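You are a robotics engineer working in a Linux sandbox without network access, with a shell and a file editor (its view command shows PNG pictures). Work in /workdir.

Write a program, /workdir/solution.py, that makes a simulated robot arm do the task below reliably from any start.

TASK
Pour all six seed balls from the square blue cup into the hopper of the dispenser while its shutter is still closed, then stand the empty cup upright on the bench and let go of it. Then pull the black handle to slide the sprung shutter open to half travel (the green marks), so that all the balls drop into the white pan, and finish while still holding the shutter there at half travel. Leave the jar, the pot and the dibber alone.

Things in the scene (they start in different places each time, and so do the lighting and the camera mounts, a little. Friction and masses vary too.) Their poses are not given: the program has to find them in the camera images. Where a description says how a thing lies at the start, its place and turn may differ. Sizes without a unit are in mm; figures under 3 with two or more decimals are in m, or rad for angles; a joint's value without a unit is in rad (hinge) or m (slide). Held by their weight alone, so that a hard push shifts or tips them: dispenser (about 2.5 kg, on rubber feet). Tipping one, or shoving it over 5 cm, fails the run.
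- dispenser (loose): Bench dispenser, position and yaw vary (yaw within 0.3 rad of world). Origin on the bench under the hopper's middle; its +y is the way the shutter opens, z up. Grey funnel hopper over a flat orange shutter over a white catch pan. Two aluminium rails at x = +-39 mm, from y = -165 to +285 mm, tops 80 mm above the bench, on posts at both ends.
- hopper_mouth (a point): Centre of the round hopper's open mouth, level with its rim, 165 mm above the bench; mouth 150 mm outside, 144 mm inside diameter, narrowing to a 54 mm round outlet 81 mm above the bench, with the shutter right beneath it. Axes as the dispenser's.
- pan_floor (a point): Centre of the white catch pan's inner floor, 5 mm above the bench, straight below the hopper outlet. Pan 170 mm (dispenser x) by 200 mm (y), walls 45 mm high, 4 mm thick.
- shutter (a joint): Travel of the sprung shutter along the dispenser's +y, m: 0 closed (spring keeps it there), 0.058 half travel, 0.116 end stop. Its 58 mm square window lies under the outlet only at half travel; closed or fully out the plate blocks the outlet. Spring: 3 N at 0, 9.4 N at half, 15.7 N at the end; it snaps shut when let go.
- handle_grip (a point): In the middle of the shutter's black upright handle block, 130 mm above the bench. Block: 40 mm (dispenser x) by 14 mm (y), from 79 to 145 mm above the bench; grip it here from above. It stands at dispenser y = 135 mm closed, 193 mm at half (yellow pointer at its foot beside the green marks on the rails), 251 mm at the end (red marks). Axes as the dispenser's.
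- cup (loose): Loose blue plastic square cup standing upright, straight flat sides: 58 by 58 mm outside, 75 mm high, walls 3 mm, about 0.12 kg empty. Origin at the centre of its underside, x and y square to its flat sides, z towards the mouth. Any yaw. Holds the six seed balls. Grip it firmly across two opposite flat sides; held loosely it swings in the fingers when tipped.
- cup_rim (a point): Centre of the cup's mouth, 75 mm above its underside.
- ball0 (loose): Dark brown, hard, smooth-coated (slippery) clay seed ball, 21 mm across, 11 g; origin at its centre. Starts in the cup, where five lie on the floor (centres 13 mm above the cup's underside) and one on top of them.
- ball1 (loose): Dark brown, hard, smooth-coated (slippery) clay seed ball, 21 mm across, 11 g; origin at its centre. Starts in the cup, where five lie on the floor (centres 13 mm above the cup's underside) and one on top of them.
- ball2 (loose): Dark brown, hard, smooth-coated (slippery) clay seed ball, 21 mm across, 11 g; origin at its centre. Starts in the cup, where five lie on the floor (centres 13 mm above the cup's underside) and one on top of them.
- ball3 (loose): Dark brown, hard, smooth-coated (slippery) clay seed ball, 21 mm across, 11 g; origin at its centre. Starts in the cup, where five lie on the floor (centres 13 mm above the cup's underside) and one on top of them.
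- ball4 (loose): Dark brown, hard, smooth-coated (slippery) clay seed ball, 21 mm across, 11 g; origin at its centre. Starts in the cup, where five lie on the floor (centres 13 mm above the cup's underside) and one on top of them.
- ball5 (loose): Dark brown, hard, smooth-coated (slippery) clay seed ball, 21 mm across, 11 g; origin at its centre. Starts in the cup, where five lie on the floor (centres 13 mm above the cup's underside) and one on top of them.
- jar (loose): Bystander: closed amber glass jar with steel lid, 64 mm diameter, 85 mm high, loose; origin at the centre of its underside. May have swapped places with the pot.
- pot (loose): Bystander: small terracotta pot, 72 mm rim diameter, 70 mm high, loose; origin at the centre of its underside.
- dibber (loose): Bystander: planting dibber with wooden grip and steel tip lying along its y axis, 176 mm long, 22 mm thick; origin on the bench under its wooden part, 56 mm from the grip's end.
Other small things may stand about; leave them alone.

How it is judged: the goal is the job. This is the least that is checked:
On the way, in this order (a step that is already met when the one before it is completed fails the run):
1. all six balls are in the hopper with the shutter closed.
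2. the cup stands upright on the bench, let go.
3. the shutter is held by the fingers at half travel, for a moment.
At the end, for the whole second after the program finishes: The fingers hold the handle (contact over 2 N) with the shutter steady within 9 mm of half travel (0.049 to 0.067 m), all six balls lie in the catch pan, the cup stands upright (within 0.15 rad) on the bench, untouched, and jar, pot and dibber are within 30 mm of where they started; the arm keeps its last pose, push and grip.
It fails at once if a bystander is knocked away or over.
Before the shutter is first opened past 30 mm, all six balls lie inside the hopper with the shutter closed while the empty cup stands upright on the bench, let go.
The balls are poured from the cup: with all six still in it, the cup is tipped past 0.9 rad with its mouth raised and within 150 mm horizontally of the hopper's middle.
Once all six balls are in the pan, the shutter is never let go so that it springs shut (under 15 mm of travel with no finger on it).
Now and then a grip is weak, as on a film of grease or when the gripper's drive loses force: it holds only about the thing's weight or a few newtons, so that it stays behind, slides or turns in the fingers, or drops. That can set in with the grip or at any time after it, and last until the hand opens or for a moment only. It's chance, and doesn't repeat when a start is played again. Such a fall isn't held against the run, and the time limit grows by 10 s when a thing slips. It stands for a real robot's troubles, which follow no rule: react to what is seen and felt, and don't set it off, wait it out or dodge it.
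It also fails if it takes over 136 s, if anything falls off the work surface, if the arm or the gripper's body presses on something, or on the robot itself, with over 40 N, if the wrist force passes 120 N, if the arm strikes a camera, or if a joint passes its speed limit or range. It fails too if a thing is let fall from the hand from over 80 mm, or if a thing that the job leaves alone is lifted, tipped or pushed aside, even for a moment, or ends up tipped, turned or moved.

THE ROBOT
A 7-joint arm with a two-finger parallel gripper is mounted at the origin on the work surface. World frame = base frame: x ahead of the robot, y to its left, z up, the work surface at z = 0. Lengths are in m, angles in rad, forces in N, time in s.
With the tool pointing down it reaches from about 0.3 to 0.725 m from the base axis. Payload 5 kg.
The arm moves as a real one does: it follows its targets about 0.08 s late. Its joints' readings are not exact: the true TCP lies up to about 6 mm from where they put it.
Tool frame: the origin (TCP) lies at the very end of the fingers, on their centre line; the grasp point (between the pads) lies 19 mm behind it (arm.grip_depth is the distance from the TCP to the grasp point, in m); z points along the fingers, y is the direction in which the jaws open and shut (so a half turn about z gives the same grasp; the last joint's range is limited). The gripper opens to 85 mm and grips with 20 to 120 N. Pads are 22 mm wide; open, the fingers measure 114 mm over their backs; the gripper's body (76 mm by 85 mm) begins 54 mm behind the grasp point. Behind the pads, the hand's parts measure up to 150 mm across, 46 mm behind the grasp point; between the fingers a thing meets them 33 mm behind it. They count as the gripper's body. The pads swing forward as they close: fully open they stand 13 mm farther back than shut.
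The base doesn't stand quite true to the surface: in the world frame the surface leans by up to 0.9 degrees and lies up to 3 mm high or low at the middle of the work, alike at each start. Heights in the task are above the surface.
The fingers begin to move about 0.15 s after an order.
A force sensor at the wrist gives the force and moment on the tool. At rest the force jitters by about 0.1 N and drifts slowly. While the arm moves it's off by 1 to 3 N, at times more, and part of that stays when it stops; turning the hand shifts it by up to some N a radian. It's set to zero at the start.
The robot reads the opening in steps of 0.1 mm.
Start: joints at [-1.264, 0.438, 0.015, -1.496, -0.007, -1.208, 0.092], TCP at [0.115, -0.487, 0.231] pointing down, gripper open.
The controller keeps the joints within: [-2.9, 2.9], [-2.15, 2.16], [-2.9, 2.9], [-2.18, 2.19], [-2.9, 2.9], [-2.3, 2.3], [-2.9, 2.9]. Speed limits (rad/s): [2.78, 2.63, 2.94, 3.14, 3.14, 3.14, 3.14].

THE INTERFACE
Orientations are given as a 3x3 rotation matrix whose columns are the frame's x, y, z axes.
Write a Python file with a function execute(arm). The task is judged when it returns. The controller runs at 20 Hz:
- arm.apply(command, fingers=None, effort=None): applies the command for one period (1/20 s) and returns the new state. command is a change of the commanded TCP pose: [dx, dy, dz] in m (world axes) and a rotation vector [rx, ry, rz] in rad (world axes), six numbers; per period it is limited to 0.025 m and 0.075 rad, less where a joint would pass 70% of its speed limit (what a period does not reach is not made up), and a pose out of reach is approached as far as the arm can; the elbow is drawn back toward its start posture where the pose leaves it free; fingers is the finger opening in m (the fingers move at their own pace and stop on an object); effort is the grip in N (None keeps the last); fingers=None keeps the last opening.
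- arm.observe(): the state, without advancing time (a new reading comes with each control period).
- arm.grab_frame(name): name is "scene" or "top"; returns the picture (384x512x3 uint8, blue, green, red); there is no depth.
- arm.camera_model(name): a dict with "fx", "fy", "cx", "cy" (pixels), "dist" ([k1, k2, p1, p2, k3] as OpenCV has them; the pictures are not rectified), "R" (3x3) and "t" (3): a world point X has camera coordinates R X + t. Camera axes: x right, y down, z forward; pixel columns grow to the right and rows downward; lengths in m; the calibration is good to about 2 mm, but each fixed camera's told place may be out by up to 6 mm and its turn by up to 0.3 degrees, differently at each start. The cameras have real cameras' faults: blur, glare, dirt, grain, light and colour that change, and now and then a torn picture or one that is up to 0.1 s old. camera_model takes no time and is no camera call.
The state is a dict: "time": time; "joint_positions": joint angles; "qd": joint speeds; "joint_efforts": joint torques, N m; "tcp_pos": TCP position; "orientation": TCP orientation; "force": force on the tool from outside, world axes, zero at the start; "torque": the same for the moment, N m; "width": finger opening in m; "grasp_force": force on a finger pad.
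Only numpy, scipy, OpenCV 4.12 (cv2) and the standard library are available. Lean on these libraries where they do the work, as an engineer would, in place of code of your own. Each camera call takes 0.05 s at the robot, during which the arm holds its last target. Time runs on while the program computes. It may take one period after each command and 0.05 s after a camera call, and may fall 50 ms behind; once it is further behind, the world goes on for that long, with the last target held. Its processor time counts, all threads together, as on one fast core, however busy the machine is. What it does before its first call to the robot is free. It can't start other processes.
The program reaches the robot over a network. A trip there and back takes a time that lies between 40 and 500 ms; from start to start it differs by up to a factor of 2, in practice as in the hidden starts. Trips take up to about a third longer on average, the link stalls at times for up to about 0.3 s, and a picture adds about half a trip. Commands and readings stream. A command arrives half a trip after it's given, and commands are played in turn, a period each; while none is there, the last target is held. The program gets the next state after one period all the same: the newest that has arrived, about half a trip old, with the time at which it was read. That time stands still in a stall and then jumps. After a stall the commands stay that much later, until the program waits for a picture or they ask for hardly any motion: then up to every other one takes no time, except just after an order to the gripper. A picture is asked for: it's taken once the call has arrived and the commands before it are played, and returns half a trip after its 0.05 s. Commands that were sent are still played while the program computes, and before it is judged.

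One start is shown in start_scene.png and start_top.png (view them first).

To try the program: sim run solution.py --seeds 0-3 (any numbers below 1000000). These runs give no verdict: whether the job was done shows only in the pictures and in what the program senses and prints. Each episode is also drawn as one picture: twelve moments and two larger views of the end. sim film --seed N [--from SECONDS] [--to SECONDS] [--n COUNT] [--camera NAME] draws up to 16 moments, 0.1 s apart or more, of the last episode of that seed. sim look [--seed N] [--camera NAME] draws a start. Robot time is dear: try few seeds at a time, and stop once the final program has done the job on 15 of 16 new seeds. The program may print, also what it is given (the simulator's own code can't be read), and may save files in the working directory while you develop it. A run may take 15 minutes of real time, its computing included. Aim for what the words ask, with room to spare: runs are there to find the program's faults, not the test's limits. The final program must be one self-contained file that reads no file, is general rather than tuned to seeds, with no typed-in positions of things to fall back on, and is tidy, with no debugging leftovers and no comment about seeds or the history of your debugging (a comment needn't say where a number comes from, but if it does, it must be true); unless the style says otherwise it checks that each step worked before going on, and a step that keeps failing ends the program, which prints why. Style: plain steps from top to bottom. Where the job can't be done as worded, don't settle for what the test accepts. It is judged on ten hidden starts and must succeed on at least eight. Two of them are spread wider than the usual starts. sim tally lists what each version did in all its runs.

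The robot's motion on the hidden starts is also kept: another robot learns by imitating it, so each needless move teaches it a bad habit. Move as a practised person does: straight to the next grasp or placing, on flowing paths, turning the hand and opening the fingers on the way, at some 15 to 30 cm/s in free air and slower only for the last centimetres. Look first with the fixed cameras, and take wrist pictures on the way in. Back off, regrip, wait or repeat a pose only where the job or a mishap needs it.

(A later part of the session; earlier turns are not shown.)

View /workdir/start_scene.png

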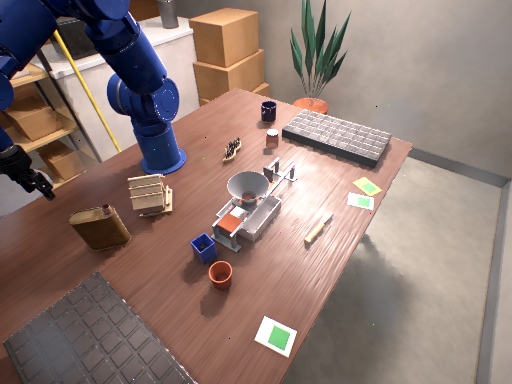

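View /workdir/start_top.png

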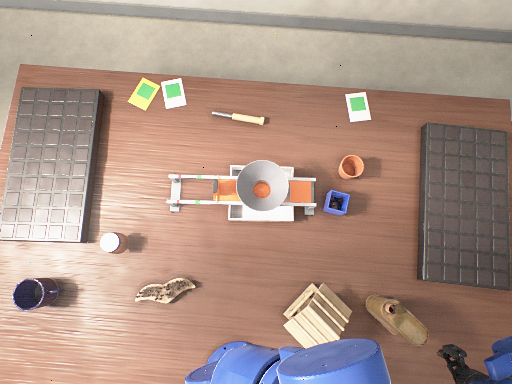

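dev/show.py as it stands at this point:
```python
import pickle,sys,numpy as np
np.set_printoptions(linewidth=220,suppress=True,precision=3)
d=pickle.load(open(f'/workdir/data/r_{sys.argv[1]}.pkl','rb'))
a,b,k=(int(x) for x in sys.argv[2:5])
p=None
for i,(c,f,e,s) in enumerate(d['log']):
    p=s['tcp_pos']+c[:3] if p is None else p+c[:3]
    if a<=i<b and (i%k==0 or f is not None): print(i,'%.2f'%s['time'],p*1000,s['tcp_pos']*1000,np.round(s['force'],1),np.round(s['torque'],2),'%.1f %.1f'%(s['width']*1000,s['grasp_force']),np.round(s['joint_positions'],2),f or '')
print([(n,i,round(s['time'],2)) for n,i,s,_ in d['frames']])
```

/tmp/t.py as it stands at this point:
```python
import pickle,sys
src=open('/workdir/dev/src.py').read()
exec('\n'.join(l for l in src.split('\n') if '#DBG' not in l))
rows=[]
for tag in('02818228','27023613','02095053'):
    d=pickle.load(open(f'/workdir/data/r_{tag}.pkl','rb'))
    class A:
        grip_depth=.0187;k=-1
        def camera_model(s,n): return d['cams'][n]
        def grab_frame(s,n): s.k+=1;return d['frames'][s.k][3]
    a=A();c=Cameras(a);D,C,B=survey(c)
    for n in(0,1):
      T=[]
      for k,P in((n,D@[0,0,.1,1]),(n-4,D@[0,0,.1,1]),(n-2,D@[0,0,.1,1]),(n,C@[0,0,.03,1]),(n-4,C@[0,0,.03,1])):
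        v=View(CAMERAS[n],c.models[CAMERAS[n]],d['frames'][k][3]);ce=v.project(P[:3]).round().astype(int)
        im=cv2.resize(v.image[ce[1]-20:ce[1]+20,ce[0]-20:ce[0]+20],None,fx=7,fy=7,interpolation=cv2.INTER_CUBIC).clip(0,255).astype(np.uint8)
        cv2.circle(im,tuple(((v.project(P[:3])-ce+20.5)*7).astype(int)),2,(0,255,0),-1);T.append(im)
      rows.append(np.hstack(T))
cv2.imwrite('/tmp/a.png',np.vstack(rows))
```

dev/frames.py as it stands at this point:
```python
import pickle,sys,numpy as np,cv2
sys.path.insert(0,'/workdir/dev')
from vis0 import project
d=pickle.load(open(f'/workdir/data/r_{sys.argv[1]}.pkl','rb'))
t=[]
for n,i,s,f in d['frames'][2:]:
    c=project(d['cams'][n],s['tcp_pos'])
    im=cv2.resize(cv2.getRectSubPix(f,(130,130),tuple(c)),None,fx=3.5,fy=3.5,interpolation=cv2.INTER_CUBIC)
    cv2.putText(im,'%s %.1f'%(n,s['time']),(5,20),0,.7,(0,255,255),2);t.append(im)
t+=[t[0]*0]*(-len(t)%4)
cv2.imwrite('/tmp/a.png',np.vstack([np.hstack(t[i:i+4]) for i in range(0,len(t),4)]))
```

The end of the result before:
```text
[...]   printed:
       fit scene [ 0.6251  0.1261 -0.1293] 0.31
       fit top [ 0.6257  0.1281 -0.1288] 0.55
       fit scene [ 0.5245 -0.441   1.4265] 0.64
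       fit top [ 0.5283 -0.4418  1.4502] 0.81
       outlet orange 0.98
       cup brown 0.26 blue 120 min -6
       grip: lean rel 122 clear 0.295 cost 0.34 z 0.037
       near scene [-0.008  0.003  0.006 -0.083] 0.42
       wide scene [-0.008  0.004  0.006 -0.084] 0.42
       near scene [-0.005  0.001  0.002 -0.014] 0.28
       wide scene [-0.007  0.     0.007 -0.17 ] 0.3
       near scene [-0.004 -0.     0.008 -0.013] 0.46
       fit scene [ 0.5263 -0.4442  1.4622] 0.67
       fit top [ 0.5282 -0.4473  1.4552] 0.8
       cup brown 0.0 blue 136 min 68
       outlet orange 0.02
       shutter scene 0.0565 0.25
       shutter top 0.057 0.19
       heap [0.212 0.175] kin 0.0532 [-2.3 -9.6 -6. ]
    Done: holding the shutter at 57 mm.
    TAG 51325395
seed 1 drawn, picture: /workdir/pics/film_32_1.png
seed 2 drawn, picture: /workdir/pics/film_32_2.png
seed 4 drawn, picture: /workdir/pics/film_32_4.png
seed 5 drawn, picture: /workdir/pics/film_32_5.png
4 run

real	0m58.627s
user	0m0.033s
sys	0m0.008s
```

```bash
cd /workdir; cat > dev/rev.py <<'E'
import pickle,sys
src=open('/workdir/dev/src.py').read()
exec('\n'.join(l for l in src.split('\n') if '#DBG' not in l))
np.set_printoptions(linewidth=220,suppress=True,precision=3)
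def load(tag):
    d=pickle.load(open(f'/workdir/data/r_{tag}.pkl','rb'))
    class A:
        grip_depth=.0187;k=-1
        def camera_model(s,n): return d['cams'][n]
        def grab_frame(s,n): s.k+=1;return d['frames'][s.k][3]
    c=Cameras(A());D,C=survey(c)[:2]
    hs=[k for k,f in enumerate(d['frames']) if f[0]=='scene' and abs(f[2]['width']-HANDLE_OPENING)<.002]
    V=lambda k:View(d['frames'][k][0],c.models[d['frames'][k][0]],d['frames'][k][3])
    return d,D,C,V,(hs[-1] if hs else len(d['frames'])-2)
if __name__=='__main__':
  rows=[]
  for tag in sys.argv[1:]:
    d,D,C,V,h=load(tag);n=len(d['frames'])
    F=np.array([np.linalg.norm(l[3]['force']) for l in d['log']]+[0]);ev=[]
    for i in range(len(F)-1):
        if F[i]>14 and F[i]==F[max(0,i-25):i+25].max(): s=d['log'][i][3];ev.append('#%d t%.1f %s w%.0f'%(i,s['time'],s['force'].round(0),s['width']*1000))
    print(tag,ev,[(f[0][0],round(f[2]['time'],1),int(np.linalg.norm(f[2]['force']))) for f in d['frames'][2:]])
    T=[]
    for k,P,w in((0,D@[0,0,.1,1],16),(h,D@[0,0,.1,1],16),(n-2,D@[0,0,.1,1],16),(h+1,D@[0,0,.1,1],16),(n-1,D@[0,0,.1,1],16),(n-2,D@[0,0.03,.08,1],55),(n-1,D@[0,0.05,.08,1],75),(n-2,C@[0,0,.03,1],25)):
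        v=V(k);ce=v.project(P[:3])
        im=cv2.resize(cv2.getRectSubPix(v.image.astype(np.uint8),(2*w,2*w),tuple(ce)),(240,240),interpolation=cv2.INTER_CUBIC)
        T.append(im)
    cv2.putText(T[0],tag,(5,20),0,.7,(0,255,255),2)
    rows.append(np.hstack(T))
  cv2.imwrite('/tmp/a.png',np.vstack(rows))
E
python3 dev/rev.py 27023613 48255016 42119133 51325395
```

View /tmp/a.png

```text
27023613 ['#282 t17.5 [-5. -2. 22.] w57'] [('s', 8.5, 1), ('s', 11.3, 4), ('t', 12.0, 3), ('s', 17.0, 2), ('s', 22.1, 2), ('t', 22.6, 2), ('s', 25.1, 7), ('t', 25.6, 7), ('s', 26.8, 12), ('t', 27.3, 12)]
48255016 ['#89 t5.9 [-1. 14. 58.] w58', '#422 t27.9 [ -2.  -6. -13.] w13'] [('s', 9.0, 1), ('s', 12.1, 2), ('s', 17.5, 2), ('s', 23.0, 0), ('t', 23.7, 0), ('s', 26.6, 10), ('t', 27.3, 9), ('s', 28.7, 14), ('t', 29.4, 6)]
42119133 ['#73 t4.7 [-3. 14. 39.] w58'] [('s', 8.0, 2), ('s', 10.9, 2), ('s', 15.5, 6), ('s', 20.2, 1), ('t', 20.7, 1), ('s', 23.3, 10), ('t', 23.9, 10)]
51325395 ['#294 t17.9 [-2. 17. 58.] w57'] [('s', 8.7, 2), ('s', 11.8, 3), ('s', 17.4, 60), ('s', 23.1, 1), ('t', 23.6, 1), ('s', 26.2, 11), ('t', 26.7, 11)]
```

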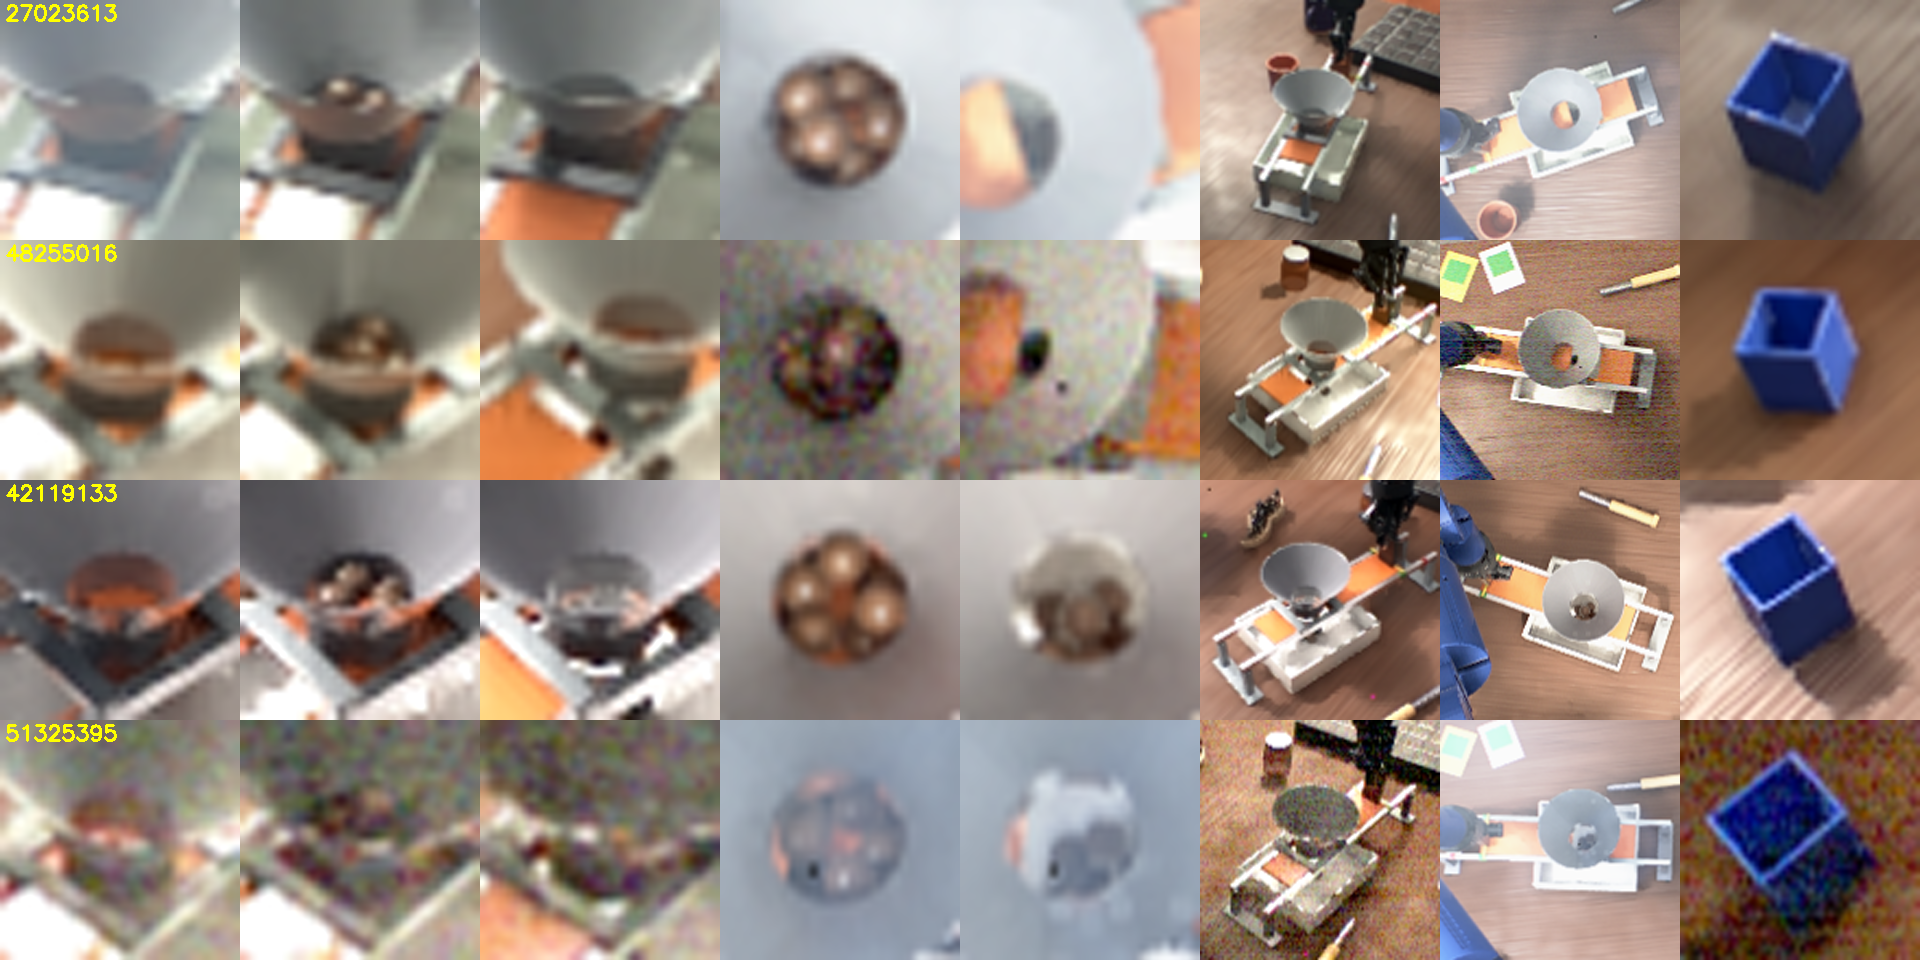

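```bash
cd /workdir; python3 dev/show.py 27023613 362 440 2; python3 dev/show.py 48255016 378 430 2;  python3 dev/show.py 42119133 345 430 3; python3 dev/show.py 51325395 282 302 2
```

```text
362 21.43 [440.426 303.545 115.739] [440.625 303.964 140.271] [1.  2.5 0.2] [ 0.01 -0.01  0.04] 52.0 0.0 [ 0.54  0.56  0.22 -1.58 -0.14 -1.02  0.51] 
364 21.56 [440.426 303.545 115.31 ] [440.615 303.905 130.27 ] [0. 2. 0.] [ 0.01 -0.01  0.05] 52.0 0.0 [ 0.55  0.57  0.21 -1.59 -0.13 -0.99  0.51] 
366 22.73 [440.426 303.545 115.294] [440.411 302.861 115.973] [0.4 2.9 0.2] [ 0.01 -0.01  0.05] 52.0 0.0 [ 0.57  0.6   0.17 -1.59 -0.12 -0.96  0.5 ] 
368 22.83 [440.426 303.545 115.294] [440.412 302.857 115.971] [0.3 2.9 0.2] [ 0.01 -0.    0.05] 52.0 0.0 [ 0.57  0.6   0.17 -1.59 -0.12 -0.96  0.5 ] 
370 22.92 [440.426 303.545 115.294] [440.405 302.859 115.967] [0.3 2.9 0.2] [0.01 0.   0.05] 52.0 0.0 [ 0.57  0.6   0.17 -1.59 -0.12 -0.96  0.5 ] 
372 23.01 [440.426 303.545 115.294] [440.397 302.864 115.963] [0.4 3.  0.3] [ 0.01 -0.    0.05] 52.0 0.0 [ 0.57  0.6   0.17 -1.59 -0.12 -0.96  0.5 ] 
374 23.13 [440.426 303.545 115.294] [440.234 303.909 115.683] [ 0.1  2.6 -0.5] [ 0.01 -0.01  0.04] 52.0 0.0 [ 0.57  0.6   0.17 -1.59 -0.12 -0.96  0.49] 
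376 23.23 [440.426 303.545 115.294] [440.303 304.53  115.366] [0.7 2.9 0.1] [ 0.03 -0.    0.05] 38.7 0.0 [ 0.57  0.6   0.17 -1.59 -0.11 -0.96  0.49] 
378 23.33 [440.426 303.545 115.294] [440.814 303.244 115.441] [ 0.1 -1.6  4.3] [-0.82 -0.11  0.  ] 23.8 1.9 [ 0.58  0.6   0.16 -1.59 -0.11 -0.96  0.49] 
380 23.43 [440.426 303.545 115.294] [441.218 302.356 115.775] [-0.1 -0.8  4.9] [-0.97 -0.01 -0.46] 13.5 37.5 [ 0.58  0.6   0.15 -1.59 -0.11 -0.96  0.49] 
382 23.52 [440.412 303.593 115.294] [441.099 302.488 115.827] [ 3.  -1.   0.2] [-1.   -0.56 -0.47] 13.5 37.1 [ 0.58  0.6   0.15 -1.59 -0.1  -0.96  0.49] 
384 23.63 [440.173 304.41  115.294] [440.943 303.157 115.809] [ 1.9 -1.2  1.5] [-1.06 -0.46 -0.49] 13.5 37.8 [ 0.59  0.61  0.14 -1.58 -0.1  -0.96  0.48] 
386 23.72 [439.318 307.338 115.294] [440.878 303.368 115.808] [ 2.2 -1.2  1.7] [-1.07 -0.46 -0.51] 13.5 38.1 [ 0.59  0.61  0.14 -1.58 -0.1  -0.96  0.48] 
388 23.84 [437.651 313.049 115.294] [440.875 303.386 115.815] [ 2.4 -1.2  1.4] [-1.06 -0.47 -0.51] 13.5 38.2 [ 0.59  0.61  0.14 -1.58 -0.1  -0.96  0.48] 
390 23.93 [435.367 320.872 115.294] [440.882 303.499 115.82 ] [ 1.9 -1.4  1.5] [-1.12 -0.37 -0.5 ] 13.5 38.1 [ 0.6   0.61  0.13 -1.58 -0.09 -0.96  0.47] 
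392 24.02 [432.858 329.463 115.294] [440.722 304.327 115.804] [-0.2 -1.9  2.1] [-1.28  0.03 -0.51] 13.5 38.2 [ 0.6   0.61  0.13 -1.58 -0.09 -0.96  0.47] 
394 24.11 [430.35  338.054 115.294] [440.255 306.656 115.751] [-5.3 -4.3  5.7] [-1.62  0.9  -0.58] 13.5 39.8 [ 0.61  0.61  0.13 -1.57 -0.09 -0.96  0.47] 
396 24.24 [428.066 345.877 115.294] [438.364 313.551 115.723] [-2.7 -5.1  1.9] [-1.68  0.57 -0.59] 13.5 39.6 [ 0.62  0.62  0.12 -1.56 -0.09 -0.96  0.49] 
398 24.34 [426.398 351.588 115.294] [436.2   321.498 115.673] [-0.5 -7.4  1.3] [-1.79  0.22 -0.59] 13.5 39.5 [ 0.63  0.62  0.12 -1.55 -0.09 -0.97  0.5 ] 
400 24.43 [425.543 354.516 115.294] [434.115 329.055 115.6  ] [ 1.2 -6.2  0.2] [-1.86 -0.12 -0.6 ] 13.5 39.6 [ 0.65  0.63  0.12 -1.54 -0.09 -0.97  0.51] 
402 24.53 [425.305 355.333 115.294] [431.434 338.799 115.53 ] [ 3.9 -5.4 -2.2] [-1.95 -0.64 -0.6 ] 13.5 39.6 [ 0.66  0.63  0.12 -1.53 -0.09 -0.98  0.53] 
404 24.63 [425.291 355.381 115.294] [429.198 346.915 115.459] [ 4.7 -5.6 -2.9] [-2.02 -1.02 -0.6 ] 13.5 39.7 [ 0.68  0.64  0.12 -1.52 -0.09 -0.98  0.54] 
406 25.73 [425.297 355.359 115.294] [426.903 355.367 115.394] [ 3.6 -6.4 -2.6] [-2.01 -0.57 -0.56] 13.5 38.7 [ 0.7   0.65  0.11 -1.5  -0.09 -0.99  0.55] 
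408 25.83 [425.393 355.03  115.294] [426.9   355.358 115.396] [ 3.5 -6.5 -2.5] [-2.01 -0.57 -0.57] 13.5 38.7 [ 0.7   0.65  0.11 -1.5  -0.09 -0.99  0.55] 
410 25.95 [425.654 354.138 115.294] [426.907 355.36  115.395] [ 3.6 -6.3 -2.4] [-2.   -0.57 -0.57] 13.5 38.7 [ 0.7   0.65  0.11 -1.5  -0.09 -0.99  0.55] 
412 26.04 [425.994 352.974 115.294] [426.892 355.364 115.391] [ 3.6 -6.5 -2.6] [-2.02 -0.57 -0.57] 13.5 38.7 [ 0.7   0.65  0.11 -1.5  -0.09 -0.99  0.55] 
414 26.15 [426.249 352.098 115.294] [426.639 355.421 115.473] [ 2.4 -6.2 -9. ] [-2.   -0.43 -0.47] 13.5 36.5 [ 0.7   0.65  0.11 -1.5  -0.08 -0.99  0.55] 
416 26.25 [426.341 351.785 115.294] [426.604 355.043 115.351] [ 1.7 -6.2  0.3] [-2.   -0.24 -0.42] 13.5 36.3 [ 0.7   0.65  0.11 -1.5  -0.08 -0.99  0.55] 
[('scene', 0, 0.33), ('top', 0, 0.88), ('scene', 137, 8.46), ('scene', 184, 11.33), ('top', 184, 11.96), ('scene', 274, 16.99), ('scene', 366, 22.13), ('top', 366, 22.62), ('scene', 405, 25.15), ('top', 405, 25.62), ('scene', 418, 26.8), ('top', 418, 27.32)]
378 24.27 [671.874 264.436 116.245] [671.634 263.736 116.077] [0.1 0.3 0.2] [ 0.05  0.2  -0.01] 52.0 0.0 [ 0.42  0.82  0.22 -1.27 -0.5  -0.89  1.09] 
380 24.39 [671.874 264.436 116.245] [671.149 265.378 115.614] [-0.2  0.   0. ] [ 0.02  0.21 -0.01] 49.5 0.0 [ 0.42  0.82  0.22 -1.27 -0.5  -0.89  1.08] 
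382 24.50 [671.874 264.436 116.245] [671.845 266.186 115.836] [-0.   0.3  0.2] [0.05 0.21 0.  ] 33.8 0.0 [ 0.42  0.82  0.21 -1.26 -0.49 -0.89  1.08] 
384 24.58 [671.874 264.436 116.245] [672.066 263.826 116.124] [-5.  -4.2  2.4] [-0.66  0.89 -0.33] 21.3 2.0 [ 0.43  0.83  0.2  -1.26 -0.49 -0.89  1.07] 
386 24.70 [671.874 264.436 116.245] [671.822 262.811 116.344] [-1.9 -3.7 -0.3] [-1.02  0.6  -0.67] 13.4 37.8 [ 0.43  0.83  0.19 -1.26 -0.48 -0.89  1.07] 
388 24.79 [671.944 264.715 116.245] [671.763 262.857 116.356] [ 0.4 -3.4 -0.1] [-0.97  0.2  -0.65] 13.4 37.7 [ 0.44  0.83  0.19 -1.26 -0.47 -0.89  1.07] 
390 24.88 [672.378 266.449 116.245] [671.876 263.094 116.362] [-1.1 -3.5  0.1] [-1.06  0.56 -0.71] 13.4 37.7 [ 0.44  0.83  0.18 -1.25 -0.47 -0.89  1.06] 
392 24.95 [673.472 270.814 116.245] [671.869 263.283 116.376] [ 0.6 -3.9 -1.3] [-1.12  0.35 -0.74] 13.4 37.7 [ 0.45  0.83  0.17 -1.25 -0.46 -0.89  1.06] 
394 25.06 [675.224 277.81  116.245] [671.878 263.52  116.413] [ 2.4 -4.8 -4.4] [-1.17  0.15 -0.76] 13.4 37.3 [ 0.45  0.83  0.17 -1.25 -0.46 -0.89  1.05] 
396 25.19 [677.341 286.261 116.245] [671.879 263.528 116.405] [ 2.3 -4.6 -3.9] [-1.14  0.17 -0.76] 13.4 37.3 [ 0.45  0.83  0.16 -1.24 -0.45 -0.89  1.05] 
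398 25.29 [679.527 294.992 116.245] [671.901 263.546 116.421] [ 2.4 -4.7 -4.6] [-1.14  0.15 -0.74] 13.4 37.3 [ 0.46  0.84  0.15 -1.24 -0.44 -0.89  1.05] 
400 25.33 [681.644 303.443 116.245] [671.935 263.676 116.424] [ 1.8 -5.1 -5.3] [-1.15  0.26 -0.74] 13.4 37.2 [ 0.46  0.84  0.15 -1.24 -0.44 -0.89  1.04] 
402 25.46 [683.396 310.439 116.245] [672.718 266.027 116.422] [-4.7 -4.1 -4.2] [-1.15  1.29 -0.84] 13.4 38.0 [ 0.46  0.84  0.15 -1.23 -0.44 -0.89  1.04] 
404 25.57 [684.489 314.804 116.245] [674.265 272.022 116.455] [-4.1 -5.1 -8.2] [-1.35  1.61 -0.96] 13.4 39.3 [ 0.47  0.85  0.14 -1.22 -0.43 -0.89  1.04] 
406 25.67 [684.924 316.538 116.245] [675.778 277.736 116.403] [-5.9 -4.7 -8.6] [-1.26  2.01 -1.06] 13.4 39.5 [ 0.48  0.86  0.14 -1.2  -0.43 -0.91  1.04] 
408 25.79 [684.994 316.818 116.245] [678.879 286.959 116.342] [-5.4 -5.8 -9. ] [-1.36  1.81 -1.02] 13.4 38.2 [ 0.49  0.88  0.14 -1.16 -0.43 -0.93  1.05] 
410 27.32 [684.994 316.818 116.245] [686.812 317.351 116.085] [-0.5 -7.7 -6.6] [-1.78  0.93 -0.59] 13.4 36.8 [ 0.53  0.93  0.15 -1.04 -0.43 -0.99  1.05] 
412 27.42 [684.963 316.693 116.245] [686.809 317.345 116.087] [-0.5 -7.6 -6.8] [-1.78  0.93 -0.59] 13.4 36.8 [ 0.53  0.93  0.15 -1.04 -0.43 -0.99  1.05] 
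414 27.51 [684.794 316.021 116.245] [686.818 317.333 116.089] [-0.6 -7.5 -6.6] [-1.78  0.93 -0.58] 13.4 36.8 [ 0.53  0.93  0.15 -1.04 -0.43 -0.99  1.05] 
416 27.62 [684.476 314.752 116.245] [686.81  317.336 116.081] [-0.3 -7.7 -6.7] [-1.78  0.92 -0.59] 13.4 36.8 [ 0.53  0.93  0.15 -1.04 -0.43 -0.99  1.05] 
418 27.70 [684.145 313.428 116.245] [686.816 317.347 116.086] [-0.4 -7.8 -6.6] [-1.78  0.92 -0.59] 13.4 36.8 [ 0.53  0.93  0.15 -1.04 -0.43 -0.99  1.05] 
420 27.81 [683.949 312.646 116.245] [686.746 317.44  116.063] [ 1.5 -8.4 -5.4] [-1.9   0.51 -0.57] 13.4 36.9 [ 0.53  0.93  0.15 -1.04 -0.43 -0.99  1.05] 
422 27.93 [683.903 312.462 116.245] [686.128 317.901 116.149] [ -1.9  -6.2 -12.9] [-1.55  1.35 -0.42] 13.4 36.3 [ 0.53  0.93  0.14 -1.04 -0.42 -0.99  1.05] 
[('scene', 0, 0.46), ('top', 0, 1.09), ('scene', 137, 8.99), ('scene', 184, 12.11), ('scene', 274, 17.47), ('scene', 369, 23.04), ('top', 369, 23.7), ('scene', 410, 26.61), ('top', 410, 27.26), ('scene', 424, 28.68), ('top', 424, 29.36)]
345 21.29 [550.509 168.86  115.314] [550.552 169.412 116.095] [ 1.3 -0.5  0.7] [-0.02 -0.04  0.01] 51.5 0.0 [ 0.24  0.67  0.22 -1.45 -0.15 -1.03  0.74] 
348 21.44 [550.509 168.86  115.314] [550.94  169.366 115.856] [ 1.6 -0.3  0.1] [-0.01 -0.04  0.01] 30.0 0.0 [ 0.24  0.67  0.21 -1.45 -0.15 -1.03  0.74] 
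351 21.59 [550.509 168.86  115.314] [550.804 167.728 115.734] [-3.1 -2.1  8.4] [-0.81  0.82 -0.27] 13.4 38.7 [ 0.25  0.68  0.2  -1.44 -0.14 -1.03  0.73] 
354 21.74 [550.582 169.138 115.314] [550.77 167.93 115.78] [-0.4 -3.5  3. ] [-1.1   0.35 -0.31] 13.4 38.1 [ 0.25  0.68  0.19 -1.44 -0.14 -1.03  0.73] 
357 21.89 [551.5   172.684 115.314] [550.865 168.302 115.782] [ 0.1 -3.8  2.8] [-1.15  0.32 -0.35] 13.4 38.2 [ 0.26  0.68  0.18 -1.44 -0.14 -1.03  0.73] 
360 22.02 [553.966 182.207 115.314] [550.888 168.398 115.799] [ 0.6 -3.7  2.3] [-1.18  0.23 -0.34] 13.4 38.2 [ 0.26  0.68  0.18 -1.44 -0.13 -1.03  0.72] 
363 22.18 [557.278 194.997 115.314] [551.137 169.089 115.795] [-1.4 -3.4  1.7] [-1.16  0.67 -0.33] 13.4 38.2 [ 0.27  0.68  0.17 -1.43 -0.13 -1.03  0.72] 
366 22.34 [560.59  207.787 115.314] [552.716 174.558 115.77 ] [-5.2 -4.2  1.4] [-1.17  1.53 -0.48] 13.4 39.7 [ 0.28  0.69  0.17 -1.42 -0.12 -1.04  0.72] 
369 22.48 [563.056 217.31  115.314] [555.263 184.337 115.697] [-4.7 -4.3  0.9] [-1.53  1.29 -0.39] 13.4 39.1 [ 0.29  0.7   0.17 -1.4  -0.12 -1.05  0.74] 
372 22.62 [563.974 220.856 115.314] [558.191 195.514 115.596] [-3.2 -5.7  2.9] [-1.85  1.13 -0.28] 13.4 39.1 [ 0.31  0.71  0.17 -1.37 -0.12 -1.06  0.75] 
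375 22.79 [564.046 221.135 115.314] [561.539 207.896 115.485] [-7.7 -6.7  4.3] [-1.9   1.55 -0.18] 13.4 38.5 [ 0.33  0.73  0.17 -1.34 -0.13 -1.08  0.77] 
[('scene', 0, 0.36), ('top', 0, 0.88), ('scene', 125, 7.95), ('scene', 172, 10.92), ('scene', 253, 15.5), ('scene', 336, 20.22), ('top', 336, 20.71), ('scene', 376, 23.32), ('top', 376, 23.86)]
282 16.65 [ 525.964 -444.663   37.173] [ 524.478 -446.765   61.41 ] [-0.4  0.8 -2.2] [ 0.56 -0.06  0.04] 57.4 59.6 [-0.3   1.   -0.19 -1.33 -0.51 -0.75  1.68] 
284 16.75 [ 525.964 -444.663   36.783] [ 526.129 -445.884   54.629] [ 0.3  0.5 -1.2] [ 0.49 -0.08  0.02] 57.4 59.6 [-0.3   1.01 -0.19 -1.33 -0.52 -0.74  1.69] 
286 17.48 [ 525.964 -444.663   36.769] [ 526.862 -448.425   44.087] [-2.5 17.3 57.9] [-1.41  0.59 -0.36] 57.4 66.4 [-0.29  1.04 -0.21 -1.33 -0.52 -0.71  1.7 ] 0.085
288 17.57 [ 525.964 -444.663   36.769] [ 526.847 -448.424   44.078] [-2.5 17.3 58.1] [-1.41  0.6  -0.37] 57.4 66.4 [-0.29  1.04 -0.21 -1.33 -0.52 -0.71  1.7 ] 
290 17.68 [ 525.964 -444.663   36.769] [ 526.843 -448.433   44.085] [-2.4 17.4 58.1] [-1.41  0.6  -0.36] 57.4 66.4 [-0.29  1.04 -0.21 -1.33 -0.52 -0.71  1.7 ] 
292 17.79 [ 525.964 -444.663   36.769] [ 526.845 -448.422   44.072] [-2.5 17.5 58. ] [-1.41  0.6  -0.36] 57.4 66.4 [-0.29  1.04 -0.21 -1.33 -0.52 -0.71  1.7 ] 
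294 17.88 [ 525.964 -444.663   36.769] [ 526.847 -448.428   44.078] [-2.5 17.3 58.1] [-1.41  0.59 -0.36] 57.4 66.4 [-0.29  1.04 -0.21 -1.33 -0.52 -0.71  1.7 ] 
296 17.96 [ 525.964 -444.663   36.769] [ 526.724 -448.207   43.574] [ 0.9  1.  -0.4] [ 0.4  -0.08  0.06] 58.7 0.0 [-0.29  1.04 -0.21 -1.33 -0.52 -0.71  1.7 ] 
298 18.08 [ 525.964 -444.663   36.769] [ 525.927 -447.085   40.063] [ 1.1  0.5 -1. ] [ 0.37 -0.04  0.01] 76.0 0.0 [-0.29  1.04 -0.21 -1.33 -0.52 -0.71  1.7 ] 
300 18.16 [ 525.964 -444.663   37.409] [ 525.245 -446.365   38.363] [ 0.3  0.5 -0.2] [ 0.38 -0.05  0.03] 84.5 0.0 [-0.29  1.04 -0.21 -1.33 -0.52 -0.71  1.7 ] 
[('scene', 0, 0.34), ('top', 0, 0.92), ('scene', 141, 8.73), ('scene', 188, 11.79), ('scene', 286, 17.44), ('scene', 387, 23.05), ('top', 387, 23.59), ('scene', 426, 26.16), ('top', 426, 26.71)]
```

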